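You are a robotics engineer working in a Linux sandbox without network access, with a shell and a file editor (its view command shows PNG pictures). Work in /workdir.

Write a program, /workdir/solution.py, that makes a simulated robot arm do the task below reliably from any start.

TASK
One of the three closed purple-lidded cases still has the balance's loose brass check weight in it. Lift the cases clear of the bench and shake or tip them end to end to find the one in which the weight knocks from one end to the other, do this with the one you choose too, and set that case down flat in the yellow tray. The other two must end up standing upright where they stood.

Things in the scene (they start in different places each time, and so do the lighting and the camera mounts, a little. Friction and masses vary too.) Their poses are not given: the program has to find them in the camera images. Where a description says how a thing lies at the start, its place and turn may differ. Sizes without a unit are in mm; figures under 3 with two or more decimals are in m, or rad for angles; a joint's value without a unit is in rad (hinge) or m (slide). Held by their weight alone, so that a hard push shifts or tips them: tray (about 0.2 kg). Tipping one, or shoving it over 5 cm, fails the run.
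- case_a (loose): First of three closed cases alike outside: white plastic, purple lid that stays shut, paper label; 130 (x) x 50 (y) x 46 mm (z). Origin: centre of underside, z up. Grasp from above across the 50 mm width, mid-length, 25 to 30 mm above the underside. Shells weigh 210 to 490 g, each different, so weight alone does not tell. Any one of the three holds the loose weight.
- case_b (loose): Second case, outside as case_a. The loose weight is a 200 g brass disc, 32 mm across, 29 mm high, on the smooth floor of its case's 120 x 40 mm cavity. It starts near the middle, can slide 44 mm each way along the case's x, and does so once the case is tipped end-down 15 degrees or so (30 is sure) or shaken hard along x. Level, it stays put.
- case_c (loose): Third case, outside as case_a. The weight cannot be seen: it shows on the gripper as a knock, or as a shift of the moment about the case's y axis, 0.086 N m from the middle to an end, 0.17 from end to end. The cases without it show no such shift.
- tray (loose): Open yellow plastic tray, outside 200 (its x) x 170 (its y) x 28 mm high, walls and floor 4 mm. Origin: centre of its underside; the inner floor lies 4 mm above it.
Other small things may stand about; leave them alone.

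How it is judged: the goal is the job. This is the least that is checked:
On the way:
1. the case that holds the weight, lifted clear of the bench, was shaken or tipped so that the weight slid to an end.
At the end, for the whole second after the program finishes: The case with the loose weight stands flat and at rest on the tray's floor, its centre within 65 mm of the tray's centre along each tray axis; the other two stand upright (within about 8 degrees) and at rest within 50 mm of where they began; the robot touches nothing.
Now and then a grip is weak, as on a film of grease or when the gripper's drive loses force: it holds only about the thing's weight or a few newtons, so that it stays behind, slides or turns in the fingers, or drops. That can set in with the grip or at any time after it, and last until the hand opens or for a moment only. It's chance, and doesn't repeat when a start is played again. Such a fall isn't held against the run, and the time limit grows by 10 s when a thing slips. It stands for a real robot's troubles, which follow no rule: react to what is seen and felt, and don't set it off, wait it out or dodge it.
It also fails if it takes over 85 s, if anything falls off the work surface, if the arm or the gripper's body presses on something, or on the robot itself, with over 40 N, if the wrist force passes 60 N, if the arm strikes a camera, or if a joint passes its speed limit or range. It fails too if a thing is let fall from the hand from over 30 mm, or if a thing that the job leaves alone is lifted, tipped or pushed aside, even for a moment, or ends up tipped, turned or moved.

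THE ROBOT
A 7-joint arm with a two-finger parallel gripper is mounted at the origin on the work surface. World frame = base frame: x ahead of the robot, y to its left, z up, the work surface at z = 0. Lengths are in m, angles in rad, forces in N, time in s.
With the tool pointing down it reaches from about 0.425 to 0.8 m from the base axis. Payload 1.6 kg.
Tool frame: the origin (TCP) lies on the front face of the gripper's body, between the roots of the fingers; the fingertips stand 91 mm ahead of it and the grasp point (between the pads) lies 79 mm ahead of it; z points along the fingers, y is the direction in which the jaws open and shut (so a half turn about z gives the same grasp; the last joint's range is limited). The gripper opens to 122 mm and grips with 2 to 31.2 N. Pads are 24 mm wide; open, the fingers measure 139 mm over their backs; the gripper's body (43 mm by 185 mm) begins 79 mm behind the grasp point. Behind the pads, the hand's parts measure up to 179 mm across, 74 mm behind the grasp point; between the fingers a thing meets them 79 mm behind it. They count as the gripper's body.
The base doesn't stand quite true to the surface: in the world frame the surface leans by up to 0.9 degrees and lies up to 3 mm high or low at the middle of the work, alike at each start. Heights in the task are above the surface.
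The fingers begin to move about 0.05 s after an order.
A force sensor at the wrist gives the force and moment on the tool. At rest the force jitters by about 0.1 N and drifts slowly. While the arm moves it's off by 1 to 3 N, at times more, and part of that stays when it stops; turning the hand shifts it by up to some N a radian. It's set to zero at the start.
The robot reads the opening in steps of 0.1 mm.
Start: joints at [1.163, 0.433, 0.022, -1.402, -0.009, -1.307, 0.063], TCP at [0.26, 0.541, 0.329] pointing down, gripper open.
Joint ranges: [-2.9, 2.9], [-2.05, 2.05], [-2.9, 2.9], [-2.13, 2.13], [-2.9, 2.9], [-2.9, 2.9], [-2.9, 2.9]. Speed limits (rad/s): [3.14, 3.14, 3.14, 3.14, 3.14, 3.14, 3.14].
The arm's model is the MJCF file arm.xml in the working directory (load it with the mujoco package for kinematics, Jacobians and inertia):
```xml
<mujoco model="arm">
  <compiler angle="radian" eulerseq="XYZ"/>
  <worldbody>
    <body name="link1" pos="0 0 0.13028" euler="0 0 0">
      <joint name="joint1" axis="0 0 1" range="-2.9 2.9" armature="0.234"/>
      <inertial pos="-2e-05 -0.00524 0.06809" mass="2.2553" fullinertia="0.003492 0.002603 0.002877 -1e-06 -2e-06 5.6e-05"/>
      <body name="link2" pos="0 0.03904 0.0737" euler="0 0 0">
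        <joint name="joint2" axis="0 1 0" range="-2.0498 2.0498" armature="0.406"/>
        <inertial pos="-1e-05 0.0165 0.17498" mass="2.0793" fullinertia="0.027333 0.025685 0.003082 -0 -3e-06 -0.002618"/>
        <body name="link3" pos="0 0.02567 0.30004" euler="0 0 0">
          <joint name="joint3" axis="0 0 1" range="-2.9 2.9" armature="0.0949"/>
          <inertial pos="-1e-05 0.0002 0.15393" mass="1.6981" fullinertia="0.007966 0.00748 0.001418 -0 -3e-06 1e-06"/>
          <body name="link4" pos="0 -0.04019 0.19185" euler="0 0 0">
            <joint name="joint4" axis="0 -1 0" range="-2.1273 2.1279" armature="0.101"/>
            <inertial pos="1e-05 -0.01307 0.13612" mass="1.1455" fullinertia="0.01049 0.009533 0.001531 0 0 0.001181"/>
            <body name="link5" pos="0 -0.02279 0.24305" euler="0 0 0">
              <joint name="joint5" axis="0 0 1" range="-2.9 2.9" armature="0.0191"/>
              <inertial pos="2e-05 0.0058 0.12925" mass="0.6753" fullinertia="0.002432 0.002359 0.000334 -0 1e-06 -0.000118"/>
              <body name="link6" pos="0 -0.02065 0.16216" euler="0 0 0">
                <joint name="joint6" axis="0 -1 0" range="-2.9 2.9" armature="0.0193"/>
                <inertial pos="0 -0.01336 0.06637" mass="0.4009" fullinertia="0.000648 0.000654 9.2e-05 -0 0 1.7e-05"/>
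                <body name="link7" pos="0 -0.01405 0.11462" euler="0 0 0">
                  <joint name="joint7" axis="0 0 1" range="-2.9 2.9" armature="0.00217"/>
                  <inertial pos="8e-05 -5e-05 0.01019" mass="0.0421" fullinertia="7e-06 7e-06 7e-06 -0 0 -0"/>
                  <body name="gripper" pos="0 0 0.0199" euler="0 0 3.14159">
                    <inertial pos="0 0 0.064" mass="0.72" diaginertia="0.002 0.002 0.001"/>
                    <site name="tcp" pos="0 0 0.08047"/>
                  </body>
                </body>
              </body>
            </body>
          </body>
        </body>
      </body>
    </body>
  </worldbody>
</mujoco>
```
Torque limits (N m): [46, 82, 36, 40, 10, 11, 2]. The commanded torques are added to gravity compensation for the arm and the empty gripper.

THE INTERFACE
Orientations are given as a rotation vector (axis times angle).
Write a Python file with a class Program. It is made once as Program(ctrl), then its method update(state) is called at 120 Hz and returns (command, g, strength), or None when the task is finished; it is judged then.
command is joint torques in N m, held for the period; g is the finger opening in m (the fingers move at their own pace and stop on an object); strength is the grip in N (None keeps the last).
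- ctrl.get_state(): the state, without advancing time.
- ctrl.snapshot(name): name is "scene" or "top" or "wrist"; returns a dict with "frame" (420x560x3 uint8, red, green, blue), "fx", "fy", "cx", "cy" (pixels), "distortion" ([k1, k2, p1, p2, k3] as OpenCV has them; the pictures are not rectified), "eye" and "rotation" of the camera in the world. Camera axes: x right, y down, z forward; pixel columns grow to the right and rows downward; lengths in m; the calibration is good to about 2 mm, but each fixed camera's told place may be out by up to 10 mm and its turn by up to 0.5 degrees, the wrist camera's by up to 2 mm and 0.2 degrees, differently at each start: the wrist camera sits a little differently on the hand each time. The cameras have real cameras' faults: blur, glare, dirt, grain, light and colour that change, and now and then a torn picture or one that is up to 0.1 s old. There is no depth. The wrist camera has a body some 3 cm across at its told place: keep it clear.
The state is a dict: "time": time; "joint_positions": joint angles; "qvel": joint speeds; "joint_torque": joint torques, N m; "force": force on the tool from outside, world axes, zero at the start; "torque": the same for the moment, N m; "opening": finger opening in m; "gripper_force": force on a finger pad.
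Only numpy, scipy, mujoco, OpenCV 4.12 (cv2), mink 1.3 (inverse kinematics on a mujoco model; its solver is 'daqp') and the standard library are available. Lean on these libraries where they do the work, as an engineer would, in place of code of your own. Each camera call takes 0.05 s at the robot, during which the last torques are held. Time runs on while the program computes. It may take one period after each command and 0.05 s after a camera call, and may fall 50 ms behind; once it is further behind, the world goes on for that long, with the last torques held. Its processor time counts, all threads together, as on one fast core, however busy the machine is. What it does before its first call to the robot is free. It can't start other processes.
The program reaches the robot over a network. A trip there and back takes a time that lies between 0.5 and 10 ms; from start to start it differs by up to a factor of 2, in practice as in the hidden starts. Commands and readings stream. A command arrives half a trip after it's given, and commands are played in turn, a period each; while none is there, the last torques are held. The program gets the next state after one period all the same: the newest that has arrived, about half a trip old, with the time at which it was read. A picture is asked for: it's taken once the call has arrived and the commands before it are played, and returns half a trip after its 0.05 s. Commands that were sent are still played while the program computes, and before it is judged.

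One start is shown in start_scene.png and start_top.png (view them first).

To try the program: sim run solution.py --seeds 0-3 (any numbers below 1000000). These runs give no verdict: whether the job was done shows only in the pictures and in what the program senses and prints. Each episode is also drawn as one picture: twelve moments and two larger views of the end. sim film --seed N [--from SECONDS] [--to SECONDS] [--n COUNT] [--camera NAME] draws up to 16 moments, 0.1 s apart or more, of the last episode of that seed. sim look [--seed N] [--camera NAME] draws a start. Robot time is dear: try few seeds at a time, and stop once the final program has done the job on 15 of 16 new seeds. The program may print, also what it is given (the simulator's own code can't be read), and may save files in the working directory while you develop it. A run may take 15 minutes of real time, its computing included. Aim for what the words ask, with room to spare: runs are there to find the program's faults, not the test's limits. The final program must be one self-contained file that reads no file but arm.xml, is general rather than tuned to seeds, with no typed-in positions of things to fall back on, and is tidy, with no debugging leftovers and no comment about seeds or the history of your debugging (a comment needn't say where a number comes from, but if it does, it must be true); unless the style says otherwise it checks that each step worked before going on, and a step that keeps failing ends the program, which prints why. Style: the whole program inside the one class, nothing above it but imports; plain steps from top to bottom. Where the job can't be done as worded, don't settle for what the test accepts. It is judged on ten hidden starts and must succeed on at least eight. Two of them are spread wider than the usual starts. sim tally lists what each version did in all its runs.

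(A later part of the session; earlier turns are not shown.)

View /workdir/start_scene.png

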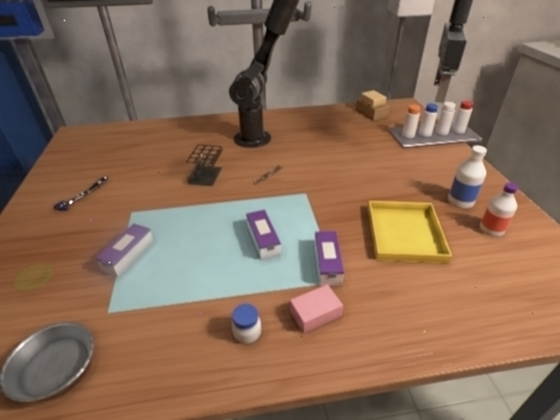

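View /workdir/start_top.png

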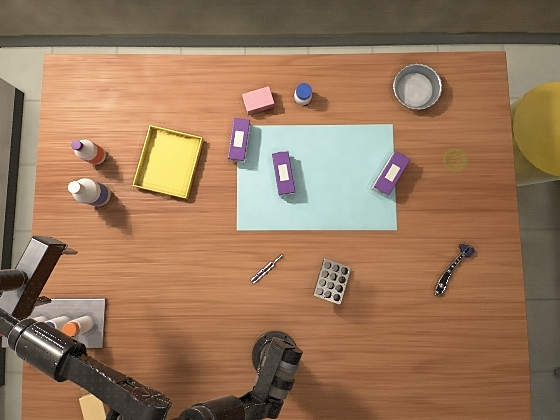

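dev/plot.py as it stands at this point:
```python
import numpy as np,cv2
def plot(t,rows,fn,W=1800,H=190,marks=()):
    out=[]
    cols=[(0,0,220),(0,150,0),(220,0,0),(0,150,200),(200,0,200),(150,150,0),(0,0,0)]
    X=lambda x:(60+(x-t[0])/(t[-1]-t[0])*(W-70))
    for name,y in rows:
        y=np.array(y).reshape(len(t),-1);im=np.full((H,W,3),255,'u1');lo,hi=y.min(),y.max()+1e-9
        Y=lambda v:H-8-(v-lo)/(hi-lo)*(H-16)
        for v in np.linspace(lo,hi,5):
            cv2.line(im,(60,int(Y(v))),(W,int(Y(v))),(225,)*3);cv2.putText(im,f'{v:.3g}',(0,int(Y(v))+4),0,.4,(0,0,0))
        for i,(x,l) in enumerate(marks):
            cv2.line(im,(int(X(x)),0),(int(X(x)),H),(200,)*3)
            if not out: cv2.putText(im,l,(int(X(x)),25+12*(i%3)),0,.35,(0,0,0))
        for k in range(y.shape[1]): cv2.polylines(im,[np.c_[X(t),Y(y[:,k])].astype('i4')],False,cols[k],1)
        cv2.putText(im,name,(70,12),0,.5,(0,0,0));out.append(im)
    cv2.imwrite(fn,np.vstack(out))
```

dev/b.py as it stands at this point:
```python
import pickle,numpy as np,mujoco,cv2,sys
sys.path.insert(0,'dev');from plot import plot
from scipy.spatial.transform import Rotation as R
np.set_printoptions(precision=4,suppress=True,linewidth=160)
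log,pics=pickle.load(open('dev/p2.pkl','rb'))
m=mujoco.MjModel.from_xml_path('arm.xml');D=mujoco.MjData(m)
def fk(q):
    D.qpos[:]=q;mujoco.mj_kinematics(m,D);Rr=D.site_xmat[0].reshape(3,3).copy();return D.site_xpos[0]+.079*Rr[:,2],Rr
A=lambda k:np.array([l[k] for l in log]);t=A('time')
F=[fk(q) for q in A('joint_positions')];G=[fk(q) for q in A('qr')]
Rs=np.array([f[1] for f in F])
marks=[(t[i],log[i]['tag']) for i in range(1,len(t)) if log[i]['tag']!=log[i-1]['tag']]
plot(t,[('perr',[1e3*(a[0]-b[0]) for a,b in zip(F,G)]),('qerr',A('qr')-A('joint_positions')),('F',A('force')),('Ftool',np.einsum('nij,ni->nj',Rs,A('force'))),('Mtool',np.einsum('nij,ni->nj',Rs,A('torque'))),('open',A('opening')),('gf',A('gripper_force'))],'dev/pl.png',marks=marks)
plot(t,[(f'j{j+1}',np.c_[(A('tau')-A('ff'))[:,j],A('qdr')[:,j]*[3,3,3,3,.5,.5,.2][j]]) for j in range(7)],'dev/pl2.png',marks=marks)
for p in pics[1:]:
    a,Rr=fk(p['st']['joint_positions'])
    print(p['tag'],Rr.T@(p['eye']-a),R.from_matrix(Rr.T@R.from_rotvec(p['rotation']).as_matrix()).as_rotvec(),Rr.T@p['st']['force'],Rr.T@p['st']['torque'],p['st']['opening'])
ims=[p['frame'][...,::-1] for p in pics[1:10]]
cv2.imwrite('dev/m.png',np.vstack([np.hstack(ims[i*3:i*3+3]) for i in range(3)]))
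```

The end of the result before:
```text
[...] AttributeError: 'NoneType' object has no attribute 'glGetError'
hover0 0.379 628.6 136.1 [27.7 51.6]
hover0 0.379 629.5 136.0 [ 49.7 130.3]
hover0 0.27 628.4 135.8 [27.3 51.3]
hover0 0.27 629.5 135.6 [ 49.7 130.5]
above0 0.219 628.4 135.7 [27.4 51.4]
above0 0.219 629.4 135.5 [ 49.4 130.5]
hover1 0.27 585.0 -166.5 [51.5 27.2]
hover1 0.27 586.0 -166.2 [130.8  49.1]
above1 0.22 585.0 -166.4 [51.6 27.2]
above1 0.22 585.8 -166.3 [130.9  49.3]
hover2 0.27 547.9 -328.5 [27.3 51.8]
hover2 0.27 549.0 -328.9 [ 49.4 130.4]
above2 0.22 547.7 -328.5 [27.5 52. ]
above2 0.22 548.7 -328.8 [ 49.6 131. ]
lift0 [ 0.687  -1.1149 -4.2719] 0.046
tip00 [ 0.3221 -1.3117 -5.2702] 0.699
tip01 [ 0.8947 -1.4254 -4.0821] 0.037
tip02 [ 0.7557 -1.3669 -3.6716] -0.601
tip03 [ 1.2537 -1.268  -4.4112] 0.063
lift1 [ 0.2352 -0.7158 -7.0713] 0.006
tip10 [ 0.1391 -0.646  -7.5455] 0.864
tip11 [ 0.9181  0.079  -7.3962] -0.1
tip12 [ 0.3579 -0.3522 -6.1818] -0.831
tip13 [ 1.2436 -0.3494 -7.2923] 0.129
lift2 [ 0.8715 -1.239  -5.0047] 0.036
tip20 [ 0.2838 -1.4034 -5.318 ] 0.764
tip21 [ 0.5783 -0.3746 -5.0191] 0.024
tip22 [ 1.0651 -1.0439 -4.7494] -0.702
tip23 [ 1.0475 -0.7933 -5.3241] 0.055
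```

```bash
cd /workdir; cat > solution.py <<'E'
import cv2
import mink
import mujoco
import numpy as np
from scipy.interpolate import CubicSpline
from scipy.optimize import least_squares
from scipy.spatial.transform import Rotation, Slerp


class Program:
    """Tips the cases one by one and sets the one with the loose weight in the tray.

    The steps are generators: each `yield` lets one control period pass.
    A pose is an array (x, y, z, yaw, pitch, roll). For a case it is that of the middle of the lid,
    for the tray that of the middle of the rim, for the hand that of the grasp point, fingers down.
    """

    # Things (m, N m)
    LID = np.array([0.130, 0.050])
    LABEL = np.array([0.052, 0.0275])
    CASE_HEIGHT = 0.046
    TRAY = np.array([0.200, 0.170])
    TRAY_HEIGHT = 0.028
    TRAY_FLOOR = 0.004
    END_TO_END_MOMENT = 0.17

    # Robot (m, N, N m)
    TCP_TO_GRASP = 0.079
    WRIST_TO_GRASP = 0.294
    SHOULDER = np.array([0.0, 0.0, 0.204])
    WRIST_REACH = (0.475, 0.86)
    FIRM_GRIP = 31.0
    SOFT_GRIP = 2.0
    OPEN = 0.072
    WIDE_OPEN = 0.110
    TORQUE_LIMIT = np.array([46, 82, 36, 40, 10, 11, 2])
    DRY_FRICTION = np.array([1.6, 0.0, 0.8, 2.0, 0.22, 0.24, 0.065])
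    LOAD_FRICTION = np.array([0.0, 0.32, 0.0, 0.0, 0.0, 0.0, 0.0])
    VISCOUS_FRICTION = np.array([1.0, 1.0, 1.0, 1.0, 1.0, 1.0, 0.2])

    # Plan (m, rad); heights are those of the grasp point
    GRASP_BELOW_LID = 0.019
    GRASP_HEIGHT = CASE_HEIGHT - GRASP_BELOW_LID
    TIP_HEIGHT = 0.085
    CARRY_HEIGHT = 0.120
    LOOK_HEIGHT = 0.130
    TRAVEL_HEIGHT = 0.240
    TILT = 0.57
    TRIES = 4

    class Failure(Exception):
        """A step cannot be done; the message says why."""

    def __init__(self, ctrl):
        self.ctrl = ctrl
        self.model = mujoco.MjModel.from_xml_path("arm.xml")
        self.data = mujoco.MjData(self.model)
        self.configuration = mink.Configuration(self.model)
        self.tool_task = mink.FrameTask("tcp", "site", position_cost=1.0, orientation_cost=0.5)
        self.elbow_task = mink.PostureTask(self.model, cost=[0, 0, 0.05, 0, 0, 0, 0])
        self.elbow_task.set_target(np.zeros(7))
        self.joint_limits = [mink.ConfigurationLimit(self.model, min_distance_from_limits=0.04)]

        self.state = ctrl.get_state()
        self.q_goal = np.array(self.state["joint_positions"])
        self.speed_goal = np.zeros(7)
        self.acceleration_goal = np.zeros(7)
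        self.integral = np.zeros(7)
        self.play = np.zeros(7)
        self.force = np.zeros(3)
        self.opening, self.grip = self.WIDE_OPEN, self.FIRM_GRIP
        self.goal = self.parking = self.hand_pose(self.q_goal)

        self.cases, self.tray = [], None
        self.empty_force = np.zeros(3)
        self.lid_in_hand = None
        self.steps = self.job()

    def update(self, state):
        previous, self.state = self.state, state
        self.force += 0.3 * (state["force"] - self.force)
        try:
            next(self.steps)
        except StopIteration:
            return None
        except self.Failure as failure:
            self.say(f"Stopped: {failure}")
            return None
        return self.torques(previous), self.opening, self.grip

    def say(self, text):
        print(f"{self.state['time']:5.1f} s  {text}")

    # ------------------------------------------------------------------ the job

    def job(self):
        yield from self.wait(0.1)
        self.cases, self.tray = yield from self.survey()
        self.cases.sort(key=lambda case: self.distance(case, self.tray))
        for index in range(len(self.cases)):
            if (yield from self.test_and_place(index)):
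                self.say("Done: the case with the weight stands in the tray.")
                return
        raise self.Failure("the weight showed in none of the cases")

    def test_and_place(self, index):
        """Tips one case, then puts it in the tray or back. Returns whether it holds the weight."""
        yield from self.look_at_case(index)
        home = self.cases[index].copy()
        loaded = None
        for _ in range(self.TRIES):
            held = yield from self.pick_up(self.cases[index])
            if held and loaded is None:
                yield from self.carry_to(self.tipping_spot(index))
                loaded = yield from self.tip_end_to_end()
                held = loaded is not None
            if held:
                yield from self.carry_to(self.spot_in_tray() if loaded else self.grasp_for(home))
            yield from self.set_down()

            self.cases[index][[0, 1, 3]] = self.goal[[0, 1, 3]]
            yield from self.look_at_case(index)
            case = self.cases[index]
            if loaded is not None and self.is_flat(case):
                if self.is_in_tray(case) if loaded else self.distance(case, home) < 0.02:
                    return loaded
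            self.say(f"Case {index + 1} is not dealt with yet; taking it again.")
        raise self.Failure(f"case {index + 1} was not tested and placed in {self.TRIES} tries")

    def survey(self):
        """Finds the three cases and the tray with the top camera."""
        for _ in range(self.TRIES):
            picture = self.ctrl.snapshot("top")
            yield from self.wait(0.1)
            cases = yield from self.find(picture, self.purple, self.LID, self.CASE_HEIGHT, 3)
            trays = yield from self.find(picture, self.yellow, self.TRAY, self.TRAY_HEIGHT, 1)
            if len(cases) == 3 and trays:
                return cases, trays[0]
        raise self.Failure(f"the top camera shows {len(cases)} lids and {len(trays)} trays")

    def look_at_case(self, index):
        """Hovers over a case and measures its pose with the wrist camera."""
        for _ in range(2):
            x, y, _, yaw = self.cases[index][:4]
            yield from self.travel_to([x, y, self.LOOK_HEIGHT, yaw, 0, 0])
            for _ in range(3):
                yield from self.wait(0.2)
                case = self.measure_lid(self.ctrl.snapshot("wrist"), self.cases[index])
                if case is not None:
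                    self.cases[index] = case
                    return
            self.say(f"Case {index + 1} is not under the hand; looking from above.")
            yield from self.travel_to(self.parking)
            found, self.tray = yield from self.survey()
            others = self.cases[:index] + self.cases[index + 1:]
            self.cases[index] = max(found, key=lambda c: min(self.distance(c, o) for o in others))
        raise self.Failure(f"the wrist camera cannot find the lid of case {index + 1}")

    def pick_up(self, case):
        """Grasps a case and lifts it. Returns whether it came along and sits as it should."""
        grasp = self.grasp_for(case)
        self.opening, self.grip = self.OPEN, self.FIRM_GRIP
        self.lid_in_hand = None
        yield from self.move_to(grasp + [0, 0, 0.045, 0, 0, 0])
        self.empty_force = yield from self.average("force", 0.2)
        if (yield from self.move_to(grasp, speed=0.06, until=lambda: self.support() > 10)):
            self.say("The fingers met something on the way down.")
            return False
        yield from self.wait(0.1)
        self.opening = 0.0
        yield from self.wait(0.45)
        if not self.is_between_fingers():
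            self.say("The fingers did not close across the case.")
            return False
        self.lid_in_hand = np.array([0, 0, self.GRASP_BELOW_LID, 0, 0, 0])
        yield from self.move_to(self.level_hand(grasp[2] - self.GRASP_HEIGHT + self.TIP_HEIGHT))
        return (yield from self.is_held_true())

    def tip_end_to_end(self):
        """Tips the held case both ways. Returns whether the weight is in it, None if that is not sure."""
        level = self.goal.copy()
        for _ in range(2):
            moments = []
            for tilt in (self.TILT, -self.TILT):
                yield from self.move_to(level + [0, 0, 0, 0, tilt, 0])
                yield from self.wait(0.25)
                held = yield from self.is_held_true()
                yield from self.move_to(level)
                if not held:
                    return None
                yield from self.wait(0.15)
                moment = yield from self.average("torque", 0.35)
                moments.append(moment @ self.turn(level)[:, 1])
            if not (yield from self.is_held_true()):
                return None
            shift = moments[0] - moments[1]
            self.say(f"The moment shifts by {shift:.3f} N m from end to end.")
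            if abs(shift) < 0.4 * self.END_TO_END_MOMENT:
                return False
            if 0.7 < shift / self.END_TO_END_MOMENT < 1.7:
                return True
        return None

    def carry_to(self, grasp):
        """Carries the case, high over what stands about, to above the given grasp pose."""
        surface = grasp[2] - self.GRASP_HEIGHT
        if self.distance(grasp, self.goal) > 0.01 or abs(grasp[3] - self.goal[3]) > 0.05:
            over = np.array([*grasp[:2], self.CARRY_HEIGHT, grasp[3], 0, 0])
            for pose in (self.level_hand(self.CARRY_HEIGHT), over):
                if self.is_between_fingers():
                    yield from self.move_to(pose, speed=0.22)
        if self.is_between_fingers():
            yield from self.move_to([*grasp[:2], surface + self.TIP_HEIGHT, grasp[3], 0, 0])

    def set_down(self):
        """Lowers the case until it is borne, lets go and lifts the hand."""
        if self.is_between_fingers():
            nominal = self.goal[2] - self.TIP_HEIGHT + self.GRASP_HEIGHT

            def borne():
                return self.support() > 2 or not self.is_between_fingers()

            if not (yield from self.move_to(self.level_hand(nominal + 0.008), speed=0.06, until=borne)):
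                yield from self.move_to(self.level_hand(nominal - 0.015), speed=0.025, until=borne)
            if self.goal[2] > nominal + 0.008 and self.is_between_fingers():
                self.say("The case touches early; easing the grip to let it settle.")
                self.grip = self.SOFT_GRIP
                yield from self.wait(0.2)
                yield from self.move_to(self.level_hand(nominal + 0.004), speed=0.04,
                                        until=lambda: self.support() > 12 or not self.is_between_fingers())
        self.opening, self.grip = self.OPEN, self.FIRM_GRIP
        yield from self.wait(0.45)
        if self.state["opening"] < self.LID[1] + 0.005:
            raise self.Failure("the fingers do not open")
        yield from self.move_to(self.level_hand(self.LOOK_HEIGHT))

    # ------------------------------------------------------------------ checks

    def support(self):
        """Upward force on the hand, counted from the empty hand."""
        return self.force[2] - self.empty_force[2]

    def is_between_fingers(self):
        return abs(self.state["opening"] - self.LID[1]) < 0.003

    def is_held_true(self):
        """Checks with the wrist camera that the case has not dropped, slid or turned in the fingers."""
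        for _ in range(3):
            yield from self.wait(0.1)
            if not self.is_between_fingers():
                self.say("The case has left the fingers.")
                return False
            picture = self.seen_from_hand(self.ctrl.snapshot("wrist"))
            lid, share = self.fit_edges(picture, self.white, self.LABEL, self.lid_in_hand, [0, 1, 2, 3], 0.006)
            if share > 0.7 and np.linalg.norm(lid[:3] - self.lid_in_hand[:3]) < 0.006:
                self.lid_in_hand = lid
                return True
        self.say("The case has slipped in the fingers.")
        return False

    def is_flat(self, case):
        return np.hypot(case[4], case[5]) < 0.07 and abs(case[2] - self.CASE_HEIGHT) < 0.014

    def is_in_tray(self, case):
        offset = self.turn(self.tray).T @ (case[:3] - self.tray[:3])
        return np.abs(offset[:2]).max() < 0.045

    # ------------------------------------------------------------------ places

    def grasp_for(self, case):
        """The hand's pose for grasping a case."""
        grasp = case.copy()
        if self.is_flat(case):
            grasp[4:] = 0
        grasp[:3] -= self.GRASP_BELOW_LID * self.turn(grasp)[:, 2]
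        return grasp

    def spot_in_tray(self):
        """Lengthwise in the tray, a little to the near side so that the hand does not overhang the far one."""
        across = self.turn(self.tray)[:, 1]
        x, y, _ = self.tray[:3] + 0.012 * np.sign(across @ (self.goal[:3] - self.tray[:3])) * across
        return np.array([x, y, self.TRAY_FLOOR + self.GRASP_HEIGHT, self.tray[3], 0, 0])

    def tipping_spot(self, index):
        """The grasp pose nearest the case's own over which the arm can tip it both ways, clear of the rest."""
        own = self.grasp_for(self.cases[index])
        own[4:] = 0
        if self.is_flat(self.cases[index]) and self.can_tip(own[None])[0]:
            return own
        own[2] = self.GRASP_HEIGHT
        steps, turns = np.linspace(-0.24, 0.24, 17), np.linspace(-1.5, 1.5, 11)
        offsets = np.stack(np.meshgrid(steps, steps, 0, turns, 0, 0), -1).reshape(-1, 6)
        spots = own + offsets[np.argsort(np.hypot(offsets[:, 0], offsets[:, 1]) + 0.06 * abs(offsets[:, 3]))]
        radius, bearing = np.hypot(spots[:, 0], spots[:, 1]), np.arctan2(spots[:, 1], spots[:, 0])
        spots = spots[self.can_tip(spots) & (radius > 0.46) & (radius < 0.64) & (abs(spots[:, 3] - bearing) < 1.7)
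                      & (bearing < np.arctan2(self.tray[1], self.tray[0]))]
        things = [self.footprint(case, self.LID) for k, case in enumerate(self.cases) if k != index]
        things.append(self.footprint(self.tray, self.TRAY))
        for spot in spots:
            room = self.footprint(spot, self.LID + 0.06)
            if not any(cv2.rotatedRectangleIntersection(room, thing)[0] for thing in things):
                return spot
        raise self.Failure("there is no free place to tip the case")

    def can_tip(self, spots):
        reachable = np.ones(len(spots), bool)
        for tilt in (-self.TILT, 0.0, self.TILT):
            lean, rise = self.WRIST_TO_GRASP * np.sin(tilt), self.WRIST_TO_GRASP * np.cos(tilt)
            wrist = np.c_[spots[:, 0] + lean * np.cos(spots[:, 3]), spots[:, 1] + lean * np.sin(spots[:, 3]),
                          np.full(len(spots), self.TIP_HEIGHT + rise)]
            reach = np.linalg.norm(wrist - self.SHOULDER, axis=1)
            reachable &= (reach > self.WRIST_REACH[0]) & (reach < self.WRIST_REACH[1])
        return reachable

    def level_hand(self, height):
        return np.array([self.goal[0], self.goal[1], height, self.goal[3], 0, 0])

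    @staticmethod
    def footprint(pose, size):
        return tuple(1000 * pose[:2]), tuple(1000 * size), np.degrees(pose[3])

    @staticmethod
    def distance(a, b):
        return np.hypot(a[0] - b[0], a[1] - b[1])

    @staticmethod
    def turn(pose):
        return Rotation.from_euler("ZYX", pose[3:]).as_matrix()

    @staticmethod
    def outward(x, y, yaw):
        """Of the two yaws half a turn apart, the one that points away from the base."""
        bearing = np.arctan2(y, x)
        return bearing + (yaw - bearing + np.pi / 2) % np.pi - np.pi / 2

    # ------------------------------------------------------------------ seeing

    @staticmethod
    def purple(red, green, blue):
        return (np.minimum(red + 0.3 * (blue - red), blue) - green - np.maximum(green - red, 0)) / (blue + 20)

    @staticmethod
    def yellow(red, green, blue):
        return np.minimum(2 * green - red - blue, green - blue) / (green + 20)

    @staticmethod
    def white(red, green, blue):
        return green / 255

    @staticmethod
    def colour_map(frame, colour):
        return colour(*cv2.split(frame.astype(np.float32)))

    @staticmethod
    def lens(picture):
        matrix = np.array([[picture["fx"], 0, picture["cx"]], [0, picture["fy"], picture["cy"]], [0, 0, 1]])
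        return matrix, np.asarray(picture["distortion"], float)

    def seen_from_hand(self, picture):
        """The same picture with the camera's pose given in the hand's frame."""
        hand = self.hand_pose(self.state["joint_positions"])
        back = Rotation.from_matrix(self.turn(hand).T)
        return {**picture, "eye": back.apply(picture["eye"] - hand[:3]),
                "rotation": (back * Rotation.from_rotvec(picture["rotation"])).as_rotvec()}

    def rectangles(self, picture, colour, size, height, centre, span, count):
        """Rough poses of the level rectangles of a size that stand out most in a colour."""
        cell = size[1] / 12
        corner = np.array([centre[0] - span[0] / 2, centre[1] - span[1] / 2, height])
        to_camera = Rotation.from_rotvec(picture["rotation"]).as_matrix().T
        plane = to_camera @ np.c_[[cell, 0, 0], [0, cell, 0], corner - picture["eye"]]
        maps = cv2.initUndistortRectifyMap(*self.lens(picture), np.linalg.inv(plane), np.eye(3),
                                           (int(span[0] / cell), int(span[1] / cell)), cv2.CV_32FC1)
        view = cv2.remap(self.colour_map(picture["frame"], colour), *maps, cv2.INTER_LINEAR).clip(0, 0.3)

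        half = int(np.linalg.norm(size) / cell / 2) + 3
        v, u = cell * np.mgrid[-half:half + 1, -half:half + 1]
        yaws, scores = np.radians(np.arange(0, 180, 7.5)), []
        for yaw in yaws:
            beyond = np.maximum(abs(u * np.cos(yaw) + v * np.sin(yaw)) - size[0] / 2,
                                abs(v * np.cos(yaw) - u * np.sin(yaw)) - size[1] / 2)
            inside, outside = (beyond < 0) & (beyond > -3 * cell), (beyond > 0) & (beyond < 2 * cell)
            scores.append(cv2.filter2D(view, -1, np.float32(inside / inside.sum() - outside / outside.sum())))
        scores = np.array(scores)
        best, poses = scores.max(0), []
        for _ in range(count):
            _, score, _, (column, row) = cv2.minMaxLoc(best)
            if score < 0.06:
                break
            x, y, _ = corner + [cell * column, cell * row, 0]
            poses.append(np.array([x, y, height, self.outward(x, y, yaws[scores[:, row, column].argmax()]), 0, 0]))
            taken = cv2.boxPoints(((column, row), tuple(1.7 * size / cell), np.degrees(poses[-1][3])))
            cv2.fillConvexPoly(best, np.int32(taken), 0)
        return poses

    def fit_edges(self, picture, colour, size, pose, free, search):
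        """Fits the free parts of a rectangle's pose to the edges of a colour within `search` of it.

        Returns the pose and the share of the outline that lies on such an edge.
        """
        image = cv2.GaussianBlur(self.colour_map(picture["frame"], colour), (0, 0), 0.8)
        to_camera = Rotation.from_rotvec(picture["rotation"]).inv()
        camera = (to_camera.as_rotvec(), -to_camera.apply(picture["eye"]), *self.lens(picture))
        along = np.linspace(-0.85, 0.85, 12)[:, None]
        sides = np.array([[1, 0, 0], [0, 1, 0], [-1, 0, 0], [0, -1, 0]])
        normals = np.repeat(sides, len(along), axis=0)
        outline = np.vstack([side + along * np.cross([0, 0, 1], side) for side in sides]) * [*size / 2, 0]
        pose = pose.copy()

        def pixels(points):
            return cv2.projectPoints(points @ self.turn(pose).T + pose[:3], *camera)[0][:, 0]

        for reach in (search, search / 2):
            steps = np.linspace(-reach, reach, 41)
            lines = pixels((outline[:, None] + steps[:, None] * normals[:, None]).reshape(-1, 3))
            lines = lines.reshape(len(outline), len(steps), 2)
            profiles = cv2.remap(image, np.float32(lines), None, cv2.INTER_CUBIC, borderMode=cv2.BORDER_REPLICATE)
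            falls = profiles[:, :-6] - profiles[:, 6:]
            edges = lines[np.arange(len(lines)), falls.argmax(1) + 3]
            clear = falls.max(1) > 0.02
            across = lines[:, -1] - lines[:, 0]
            across /= np.linalg.norm(across, axis=1, keepdims=True)

            def misses(values):
                pose[free] = values
                return np.sum((pixels(outline) - edges) * across, axis=1) * clear

            for loss in ("soft_l1", "cauchy"):
                fit = least_squares(misses, pose[free], loss=loss, x_scale="jac", max_nfev=8)
                error = misses(fit.x)
        return pose, np.mean(clear & (abs(error) < 1.5))

    def find(self, picture, colour, size, height, count):
        """Poses of up to `count` level things of a colour and size within the arm's reach."""
        found = []
        for rough in self.rectangles(picture, colour, size, height, (0.58, 0.0), (0.7, 1.3), count):
            yield from self.wait(0.05)
            pose, share = self.fit_edges(picture, colour, size, rough, [0, 1, 3], 0.014)
            if share > 0.5:
                found.append(pose)
        return found

    def measure_lid(self, picture, expected):
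        """The full pose of the lid nearest the expected one in a wrist picture, or None."""
        lids = self.rectangles(picture, self.purple, self.LID, self.CASE_HEIGHT, expected, (0.26, 0.26), 2)
        lids = [lid for lid in lids if self.distance(lid, expected) < 0.035]
        if not lids:
            return None
        lid, share = self.fit_edges(picture, self.purple, self.LID, lids[0], [0, 1, 2, 3], 0.010)
        tilted, tilted_share = self.fit_edges(picture, self.purple, self.LID, lid, [0, 1, 2, 3, 4, 5], 0.008)
        if tilted_share > share + 0.15:
            lid, share = tilted, tilted_share
        return lid if share > 0.7 else None

    # ------------------------------------------------------------------ moving

    def wait(self, duration):
        end = self.state["time"] + duration
        while self.state["time"] < end:
            yield

    def average(self, reading, duration):
        end, values = self.state["time"] + duration, []
        while self.state["time"] < end:
            yield
            values.append(self.state[reading])
        return np.mean(values, axis=0)

    def travel_to(self, pose):
        """Moves the empty hand; to and from the parking place it stays above tall things."""
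        pose = np.array(pose, float)
        self.opening = self.WIDE_OPEN
        if max(pose[2], self.goal[2]) > self.LOOK_HEIGHT + 0.01:
            if self.goal[2] < pose[2]:
                yield from self.move_to(self.level_hand(self.TRAVEL_HEIGHT), speed=0.25)
            yield from self.move_to([*pose[:2], self.TRAVEL_HEIGHT, pose[3], 0, 0], speed=0.4)
        yield from self.move_to(pose, speed=0.25)

    def move_to(self, pose, speed=0.12, until=lambda: False):
        """Moves the hand smoothly to a pose, round the base. Returns whether `until` stopped it early."""
        start, pose = self.goal, np.array(pose, float)
        if np.abs(pose - start).max() < 1e-3:
            return False
        knots = np.linspace(0, 1, 9)
        poses = np.linspace(start, pose, len(knots))
        radii = np.linspace(np.hypot(*start[:2]), np.hypot(*pose[:2]), len(knots))
        poses[:, :2] *= (radii / np.hypot(poses[:, 0], poses[:, 1]))[:, None]
        joints = [self.q_goal]
        for waypoint in poses[1:]:
            joints.append(self.joints_for(waypoint, joints[-1]))
        path, hand_path = CubicSpline(knots, joints), CubicSpline(knots, poses)
        length = np.linalg.norm(pose[:3] - start[:3])
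        duration = max(0.3, length / speed, 1.9 * np.sqrt(length), np.abs(path(knots, 1)).max() / 0.9)
        ease = np.polynomial.Polynomial([0, 0, 0, 10, -15, 6])
        ease_rate, ease_gain = ease.deriv(1) / duration, ease.deriv(2) / duration ** 2

        yield
        begin, phase, stopped = self.state["time"], 0.0, False
        while phase < 1 and not stopped:
            phase = min(1.0, (self.state["time"] - begin) / duration)
            s, rate = ease(phase), ease_rate(phase)
            self.q_goal, self.goal = path(s), hand_path(s)
            self.speed_goal = path(s, 1) * rate
            self.acceleration_goal = path(s, 2) * rate ** 2 + path(s, 1) * ease_gain(phase)
            yield
            stopped = until()
        self.speed_goal, self.acceleration_goal = np.zeros(7), np.zeros(7)
        return stopped

    def hand_pose(self, q):
        self.data.qpos[:] = q
        mujoco.mj_kinematics(self.model, self.data)
        tool = self.data.site("tcp")
        axes = tool.xmat.reshape(3, 3)
        angles = Rotation.from_matrix(axes * [1, -1, -1]).as_euler("ZYX")
        return np.r_[tool.xpos + self.TCP_TO_GRASP * axes[:, 2], angles]

    def joints_for(self, pose, guess):
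        axes = self.turn(pose) * [1, -1, -1]
        self.tool_task.set_target(mink.SE3.from_rotation_and_translation(
            mink.SO3.from_matrix(axes), pose[:3] - self.TCP_TO_GRASP * axes[:, 2]))
        self.configuration.update(guess)
        for _ in range(15):
            step = mink.solve_ik(self.configuration, [self.tool_task, self.elbow_task], 1.0, "daqp",
                                 damping=1e-5, limits=self.joint_limits)
            self.configuration.integrate_inplace(step, 1.0)
            if np.abs(step).max() < 1e-3:
                break
        if np.linalg.norm(self.tool_task.compute_error(self.configuration)[:3]) > 0.01:
            raise self.Failure(f"the arm cannot reach {np.round(pose, 3)}")
        return self.configuration.q

    def torques(self, previous):
        """Joint PID with inertia and friction fed forward."""
        q, speed = self.state["joint_positions"], self.state["qvel"]
        period = self.state["time"] - previous["time"]
        self.data.qpos[:], self.data.qvel[:] = q, 0
        mujoco.mj_forward(self.model, self.data)
        inertia = np.zeros((7, 7))
        mujoco.mj_fullM(self.model, self.data, inertia)
        gravity = self.data.qfrc_bias

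        # Angles are read on the links, speeds on the motors, and there is backlash between them.
        # Leaving the quick part of that play out of the error keeps the arm from rattling.
        self.play += q - previous["joint_positions"] - 0.5 * (speed + previous["qvel"]) * period
        self.play = np.clip(self.play * np.exp(-2.0 * period), -0.01, 0.01)
        error = self.q_goal - q + self.play

        stiffness = 350 * inertia + np.diag([30, 30, 20, 20, 12, 12, 3])
        damping = 30 * inertia + np.diag([1, 1, 1, 1, 0.2, 0.2, 0.03])
        if self.speed_goal.any() or np.abs(error).max() > 0.004:
            self.integral += 3.0 * min(period, 0.02) * stiffness @ error
        self.integral = np.clip(self.integral, -0.15 * self.TORQUE_LIMIT, 0.15 * self.TORQUE_LIMIT)
        friction = ((self.DRY_FRICTION + self.LOAD_FRICTION * abs(gravity)) * np.tanh(self.speed_goal / 0.01)
                    + self.VISCOUS_FRICTION * self.speed_goal)
        torque = (inertia @ self.acceleration_goal + friction + stiffness @ error
                  + damping @ (self.speed_goal - speed) + self.integral)
        return np.clip(torque, -0.9 * self.TORQUE_LIMIT - gravity, 0.9 * self.TORQUE_LIMIT - gravity)
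E
cat > dev/bed.py <<'E'
"""My own rough stand-in for the robot: backlash, friction, delay, weak grips, polygon pictures."""
import numpy as np,mujoco,cv2,re,sys,importlib.util,pickle,io,contextlib
from scipy.spatial.transform import Rotation as R
def fp(x,y,a,s): return ((x*1e3,y*1e3),(s[0]*1e3,s[1]*1e3),np.degrees(a))
class Bed:
    def __init__(s,seed,slip=False):
        r=s.r=np.random.default_rng(seed)
        s.tray=(r.uniform(.45,.67),r.uniform(.27,.37),r.uniform(-.45,.45));s.home=[]
        while len(s.home)<3:
            c=(r.uniform(.42,.71),r.uniform(-.35,.14),r.uniform(-.6,.6) if r.random()<.8 else r.uniform(-1.6,1.6))
            if .43<np.hypot(*c[:2])<.76 and not any(cv2.rotatedRectangleIntersection(fp(*c,(.17,.1)),o)[0] for o in [fp(*h,(.13,.05)) for h in s.home]+[fp(*s.tray,(.2,.17))]): s.home.append(c)
        s.w=r.integers(3);x=open('arm.xml').read()
        x=re.sub(r'(<joint name="joint(\d)" axis="([^"]*)"[^>]*/>)',r'\1<joint name="b\2" axis="\3" armature="0.002"/>',x)
        fing=''.join(f'<body name="f{i}" pos="0 0 .08047"><joint name="f{i}" type="slide" axis="0 {g} 0" damping="20" armature=".3"/><geom name="p{i}" type="box" size=".012 .004 .016" pos="0 {g*.004} .075" mass=".001" priority="1" friction="1" solref=".004 1"/><geom type="box" size=".01 .003 .03" pos="0 {g*.007} .03" mass=".001"/></body>' for i,g in enumerate((1,-1)))
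        x=x.replace('<site name="tcp"','<site name="ft"/><geom type="box" size=".0215 .0925 .03" pos="0 0 .05"/>'+fing+'<site name="tcp"')
        w='<geom type="plane" size="2 2 1" friction=".5"/>';s.mass=r.uniform(.21,.49,3)
        for i,(a,b,c) in enumerate(s.home):
            m=s.mass[i]
            w+=f'<body name="c{i}" pos="{a} {b} 0" euler="0 0 {c}"><freejoint/><geom type="box" size=".065 .025 .023" pos="0 0 .023" mass="{m}" friction=".5"/>'
            if i==s.w: w+='<body pos="0 0 .018"><joint name="w" type="slide" axis="1 0 0" range="-.044 .044" frictionloss=".5" solreflimit=".005 1" solreffriction=".002 1" solimpfriction=".999 .9999 .001"/><inertial pos="0 0 0" mass=".2" diaginertia="3e-5 3e-5 3e-5"/></body>'
            w+='</body>'
        w+=f'<body name="tray" pos="{s.tray[0]} {s.tray[1]} 0" euler="0 0 {s.tray[2]}"><freejoint/>'+''.join(f'<geom type="box" size="{z}" pos="{p}" mass=".04" friction=".5"/>' for z,p in[('.1 .085 .002','0 0 .002'),('.002 .085 .014','.098 0 .014'),('.002 .085 .014','-.098 0 .014'),('.1 .002 .014','0 .083 .014'),('.1 .002 .014','0 -.083 .014')])+'</body>'
        x=x.replace('</worldbody>',w+'</worldbody><equality><joint joint1="f0" joint2="f1" solref=".003 1"/></equality><sensor><force site="ft"/><torque site="ft"/></sensor><option timestep="0.000833333333" integrator="implicitfast" cone="elliptic" impratio="10" noslip_iterations="2"/>')
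        m=s.m=mujoco.MjModel.from_xml_string(x);d=s.d=mujoco.MjData(m)
        s.am=mujoco.MjModel.from_xml_path('arm.xml');s.ad=mujoco.MjData(s.am)
        d.qpos[0:14:2]=[1.163,.433,.022,-1.402,-.009,-1.307,.063];d.qpos[14:16]=.061
        s.fs=r.uniform(.8,1.2,7);m.dof_damping[0:14:2]=[1.1,1,1,1,1,1,.21];m.dof_damping[1:14:2]=[.5,3,.3,1,.05,.05,.01]
        m.dof_solimp[:14,:2]=[.99,.999]
        s.K=np.array([2000,6000,1200,2500,250,250,60.]);s.b=np.array([.004,.001,.003,.002,.004,.004,.004])
        s.tau=np.zeros(7);s.g=.122;s.gs=.122;s.F=31;s.lag=r.integers(1,3);s.que=[];s.gq=[]
        s.slip=dict(grip=r.integers(1,3),t=r.uniform(0,11) if r.random()<.85 else 0,dur=1e3 if r.random()<.5 else r.uniform(.1,.5),k=r.uniform(.5,1.6)) if slip else None
        s.ngrip=0;s.tg=None;s.peak=0;s.vmax=0;s.ext=0;s.err=r.uniform(-.012,.012,3)*[1,1,.5];s.log=[]
        mujoco.mj_forward(m,d)
    def step(s):
        m,d=s.m,s.d;s.ad.qpos[:]=d.qpos[0:14:2]+d.qpos[1:14:2];mujoco.mj_forward(s.am,s.ad);g=s.ad.qfrc_bias.copy()
        m.dof_frictionloss[0:14:2]=s.fs*np.array([2,.37*abs(g[1]),1.2,2.3,.25,.28,.075])
        s.gq.append(s.g);gg=s.gq[-6:][0];s.gs+=np.clip(gg-s.gs,-.0017,.0017);F=s.F;op=d.qpos[14:16].sum();mu=1
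        if s.tg is None and gg<.04 and op<.052: s.tg=d.time;s.ngrip+=1
        if gg>.055: s.tg=None
        sl=s.slip
        if sl and s.tg and s.ngrip==sl['grip'] and 0<=d.time-s.tg-sl['t']<sl['dur']:
            i=np.argmin([np.linalg.norm(d.body(f'c{i}').xpos-d.site('tcp').xpos) for i in range(3)]);sl['hit']=1
            mu=sl['k']*9.81*(s.mass[i]+.2*(i==s.w))/62
        for p in('p0','p1'): m.geom(p).friction[0]=mu
        for _ in range(10):
            b=d.qpos[1:14:2];z=b-np.clip(b,-s.b,s.b)
            d.qfrc_applied[0:14:2]=s.tau+g;d.qfrc_applied[1:14:2]=-s.K*z-(z!=0)*s.K*.002*d.qvel[1:14:2]
            d.qfrc_applied[14:16]=np.clip(4000*(s.gs/2-d.qpos[14:16]),-F,F)
            mujoco.mj_step(m,d)
        Rf=d.site('ft').xmat.reshape(3,3);gw=np.array([0,0,.722*9.81])
        s.f=-Rf@d.sensordata[:3]+gw;s.t=-Rf@d.sensordata[3:]+np.cross(Rf[:,2]*.064,gw)
        s.log.append(np.linalg.norm(s.f));s.peak=max(s.peak,np.mean(s.log[-5:]));s.vmax=max(s.vmax,abs(d.qvel[0:14:2]).max())
    def get_state(s):
        d=s.d;n=s.r.normal
        return dict(time=d.time,joint_positions=d.qpos[0:14:2]+d.qpos[1:14:2],qvel=d.qvel[0:14:2]+n(0,.002,7),force=getattr(s,'f',np.zeros(3))+n(0,.2,3),torque=getattr(s,'t',np.zeros(3))+n(0,.005,3),opening=d.qpos[14:16].sum(),gripper_force=0,joint_torque=s.tau)
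    def snapshot(s,name):
        d=s.d
        if name=='wrist':
            Rt=d.site('tcp').xmat.reshape(3,3);eye=d.site('tcp').xpos+Rt@[.0775,-.013,-.061];Rc=Rt@R.from_rotvec([-.2288,-.2284,1.5586]).as_matrix();f=342;err=s.err/8
        elif name=='top': eye=np.array([.312,.007,1.326]);Rc=R.from_rotvec([-2.1349,2.1563,-.1627]).as_matrix();f=424;err=s.err
        else: eye=np.array([1.218,-.075,.661]);Rc=R.from_rotvec([-1.7896,-1.5875,.7257]).as_matrix();f=373;err=s.err
        im=np.full((840,1120,3),(190,125,80),'u1')
        def poly(P,c):
            P=(P-eye)@Rc
            if P[:,2].min()>.01: cv2.fillConvexPoly(im,np.int32((2*(P[:,:2]/P[:,2:]*f+[280,210])+.5)*16),c,8,4)
        def box(p,M,h,c,top=None):
            for k in range(3):
                for g in(1,-1):
                    n=M[:,k]*g;o=p+n*h[k];u,v=M[:,(k+1)%3]*h[(k+1)%3],M[:,(k+2)%3]*h[(k+2)%3]
                    if n@(eye-o)>0:
                        Q=lambda u,v:np.array([o+u+v,o+u-v,o-u-v,o-u+v]);t=top and k==2 and g==1
                        poly(Q(u,v),top if t else c)
                        if t: poly(Q(u*.4,v*.55),(240,240,235))
        b=d.body('tray');M=b.xmat.reshape(3,3);box(b.xpos+M[:,2]*.014,M,[.1,.085,.014],(225,200,60))
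        for i in sorted(range(3),key=lambda i:-np.linalg.norm(d.body(f'c{i}').xipos-eye)):
            b=d.body(f'c{i}');M=b.xmat.reshape(3,3);box(b.xpos+M[:,2]*.023,M,[.065,.025,.023],(200,200,200),(120,60,155))
        if name=='wrist':
            for p in('p0','p1'): box(d.geom(p).xpos,Rt,[.012,.004,.016],(40,40,40)) if d.qpos[14]>.03 else 0
            im[816:]=40
        im=np.clip(cv2.resize(im,(560,420),interpolation=cv2.INTER_AREA)+s.r.normal(0,3,(420,560,3)),0,255).astype('u1')
        for _ in range(7): s.step()
        return dict(frame=im,fx=f,fy=f,cx=280,cy=210,distortion=np.zeros(5),eye=eye+err,rotation=R.from_matrix(Rc).as_rotvec())
    def verdict(s):
        d=s.d;o=[]
        for i in range(3):
            b=d.body(f'c{i}');up=b.xmat[8]
            if i==s.w:
                t=d.body('tray');p=t.xmat.reshape(3,3).T@(b.xpos-t.xpos)
                if not(abs(p[:2]).max()<.065 and p[2]<.006 and up>.998): o.append(f'W{p.round(3)} up{b.xmat[6:].round(2)}')
            elif up<.99 or np.linalg.norm(b.xpos[:2]-s.home[i][:2])>.05: o.append(f'E{b.xpos.round(3)} up{b.xmat[6:].round(2)}')
        if s.peak>55:o.append('force')
        if s.vmax>3:o.append('speed')
        if d.time>85+10*bool(s.slip):o.append('time')
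        return o
def run(a):
    seed,slip,fn=a
    sp=importlib.util.spec_from_file_location('x',fn);mod=importlib.util.module_from_spec(sp);sp.loader.exec_module(mod)
    b=Bed(seed,slip);out=io.StringIO();log=[];cv2.setNumThreads(1)
    with contextlib.redirect_stdout(out):
        p=mod.Program(b)
        while b.d.time<100:
            st=b.get_state();c=p.update(st)
            if c is None:break
            if hasattr(p,'q_goal'): log.append(dict(st,qr=p.q_goal.copy(),qdr=p.speed_goal.copy(),tau=c[0],I=p.integral.copy()))
            b.que.append(c);b.tau,b.g,b.F=b.que[-b.lag:][0];b.step()
    for _ in range(60): b.step()
    if not slip: pickle.dump((log,[]),open(f'dev/bed{seed}.pkl','wb'))
    v=b.verdict();sl={k:round(float(x),2) for k,x in (b.slip or {}).items()}
    return f"{seed} {'FAIL '+str(v) if v else 'ok'} t={b.d.time:.0f} F={b.peak:.0f} v={b.vmax:.1f} lag{b.lag} {sl}",out.getvalue(),bool(v)
if __name__=='__main__':
    from multiprocessing import Pool
    a,z=map(int,sys.argv[1].split('-'))
    for h,o,v in Pool(4).imap(run,[(k,'slip' in sys.argv,'solution.py') for k in range(a,z+1)]):
        print(h,flush=True)
        if v or '-v' in sys.argv or 'Stopped' in o: print(o)
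E
cat > dev/show.py <<'E'
import pickle,numpy as np,mujoco,cv2,sys
sys.path.insert(0,'dev');from plot import plot
log,pics=pickle.load(open(sys.argv[1],'rb'))
if len(sys.argv)>2: log=[l for l in log if float(sys.argv[2])<l['time']<float(sys.argv[3])]
m=mujoco.MjModel.from_xml_path('arm.xml');D=mujoco.MjData(m)
def fk(q):
    D.qpos[:]=q;mujoco.mj_kinematics(m,D);Rr=D.site_xmat[0].reshape(3,3).copy();return D.site_xpos[0]+.079*Rr[:,2],Rr
A=lambda k:np.array([l[k] for l in log]);t=A('time')
F=[fk(q) for q in A('joint_positions')];G=[fk(q) for q in A('qr')];Rs=np.array([f[1] for f in F])
plot(t,[('z, tilt/10',[(f[0][2],f[1][2,0]/10) for f in F]),('perr',[1e3*(a[0]-b[0]) for a,b in zip(F,G)]),('qerr',A('qr')-A('joint_positions')),('F',A('force')),('Mtool',np.einsum('nij,ni->nj',Rs,A('torque'))),('open, gf/300',np.c_[A('opening'),A('gripper_force')/300]),('I',A('I'))],'dev/pl.png',marks=[(x,f'{x:.0f}') for x in np.arange(np.ceil(t[0]),t[-1],1)])
E
export OMP_NUM_THREADS=1 OPENBLAS_NUM_THREADS=1; time python dev/bed.py 0-3 -v; python dev/show.py dev/bed0.pkl
```

View /workdir/dev/pl.png

```text
0 FAIL ['W[ 0.111 -0.201 -0.   ] up[ 0. -0.  1.]', 'force', 'speed'] t=20 F=821 v=14.7 lag2 {}
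  3.7 s  The fingers met something on the way down.
  5.0 s  Case 1 is not dealt with yet; taking it again.
  6.0 s  The fingers met something on the way down.
  7.1 s  Case 1 is not dealt with yet; taking it again.
  8.2 s  The fingers met something on the way down.
  9.4 s  Case 1 is not dealt with yet; taking it again.
 12.3 s  The case has slipped in the fingers.
 12.5 s  The case touches early; easing the grip to let it settle.
 14.2 s  Case 1 is not under the hand; looking from above.
 19.4 s  Case 1 is not dealt with yet; taking it again.
 19.4 s  Stopped: case 1 was not tested and placed in 4 tries

1 ok t=19 F=7 v=1.8 lag1 {}
 13.0 s  The moment shifts by 0.175 N m from end to end.
 18.9 s  Done: the case with the weight stands in the tray.

2 ok t=39 F=7 v=1.7 lag1 {}
 17.9 s  The moment shifts by -0.014 N m from end to end.
 33.0 s  The moment shifts by 0.157 N m from end to end.
 38.2 s  Done: the case with the weight stands in the tray.

3 FAIL ['E[ 0.829  1.114 -0.   ] up[0. 0. 1.]', 'W[-0.019 -0.444 -0.   ] up[-0.  0.  1.]', 'force', 'speed'] t=18 F=97 v=23.3 lag2 {}
  3.7 s  The fingers met something on the way down.
  4.9 s  Case 1 is not dealt with yet; taking it again.
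  5.7 s  The fingers met something on the way down.
  6.9 s  Case 1 is not dealt with yet; taking it again.
  7.7 s  The fingers met something on the way down.
  8.8 s  Case 1 is not dealt with yet; taking it again.
 11.8 s  The case has slipped in the fingers.
 11.9 s  The case touches early; easing the grip to let it settle.
 13.6 s  Case 1 is not under the hand; looking from above.
 17.5 s  Stopped: the top camera shows 2 lids and 1 trays


real	0m6.435s
user	0m15.339s
sys	0m0.284s
```

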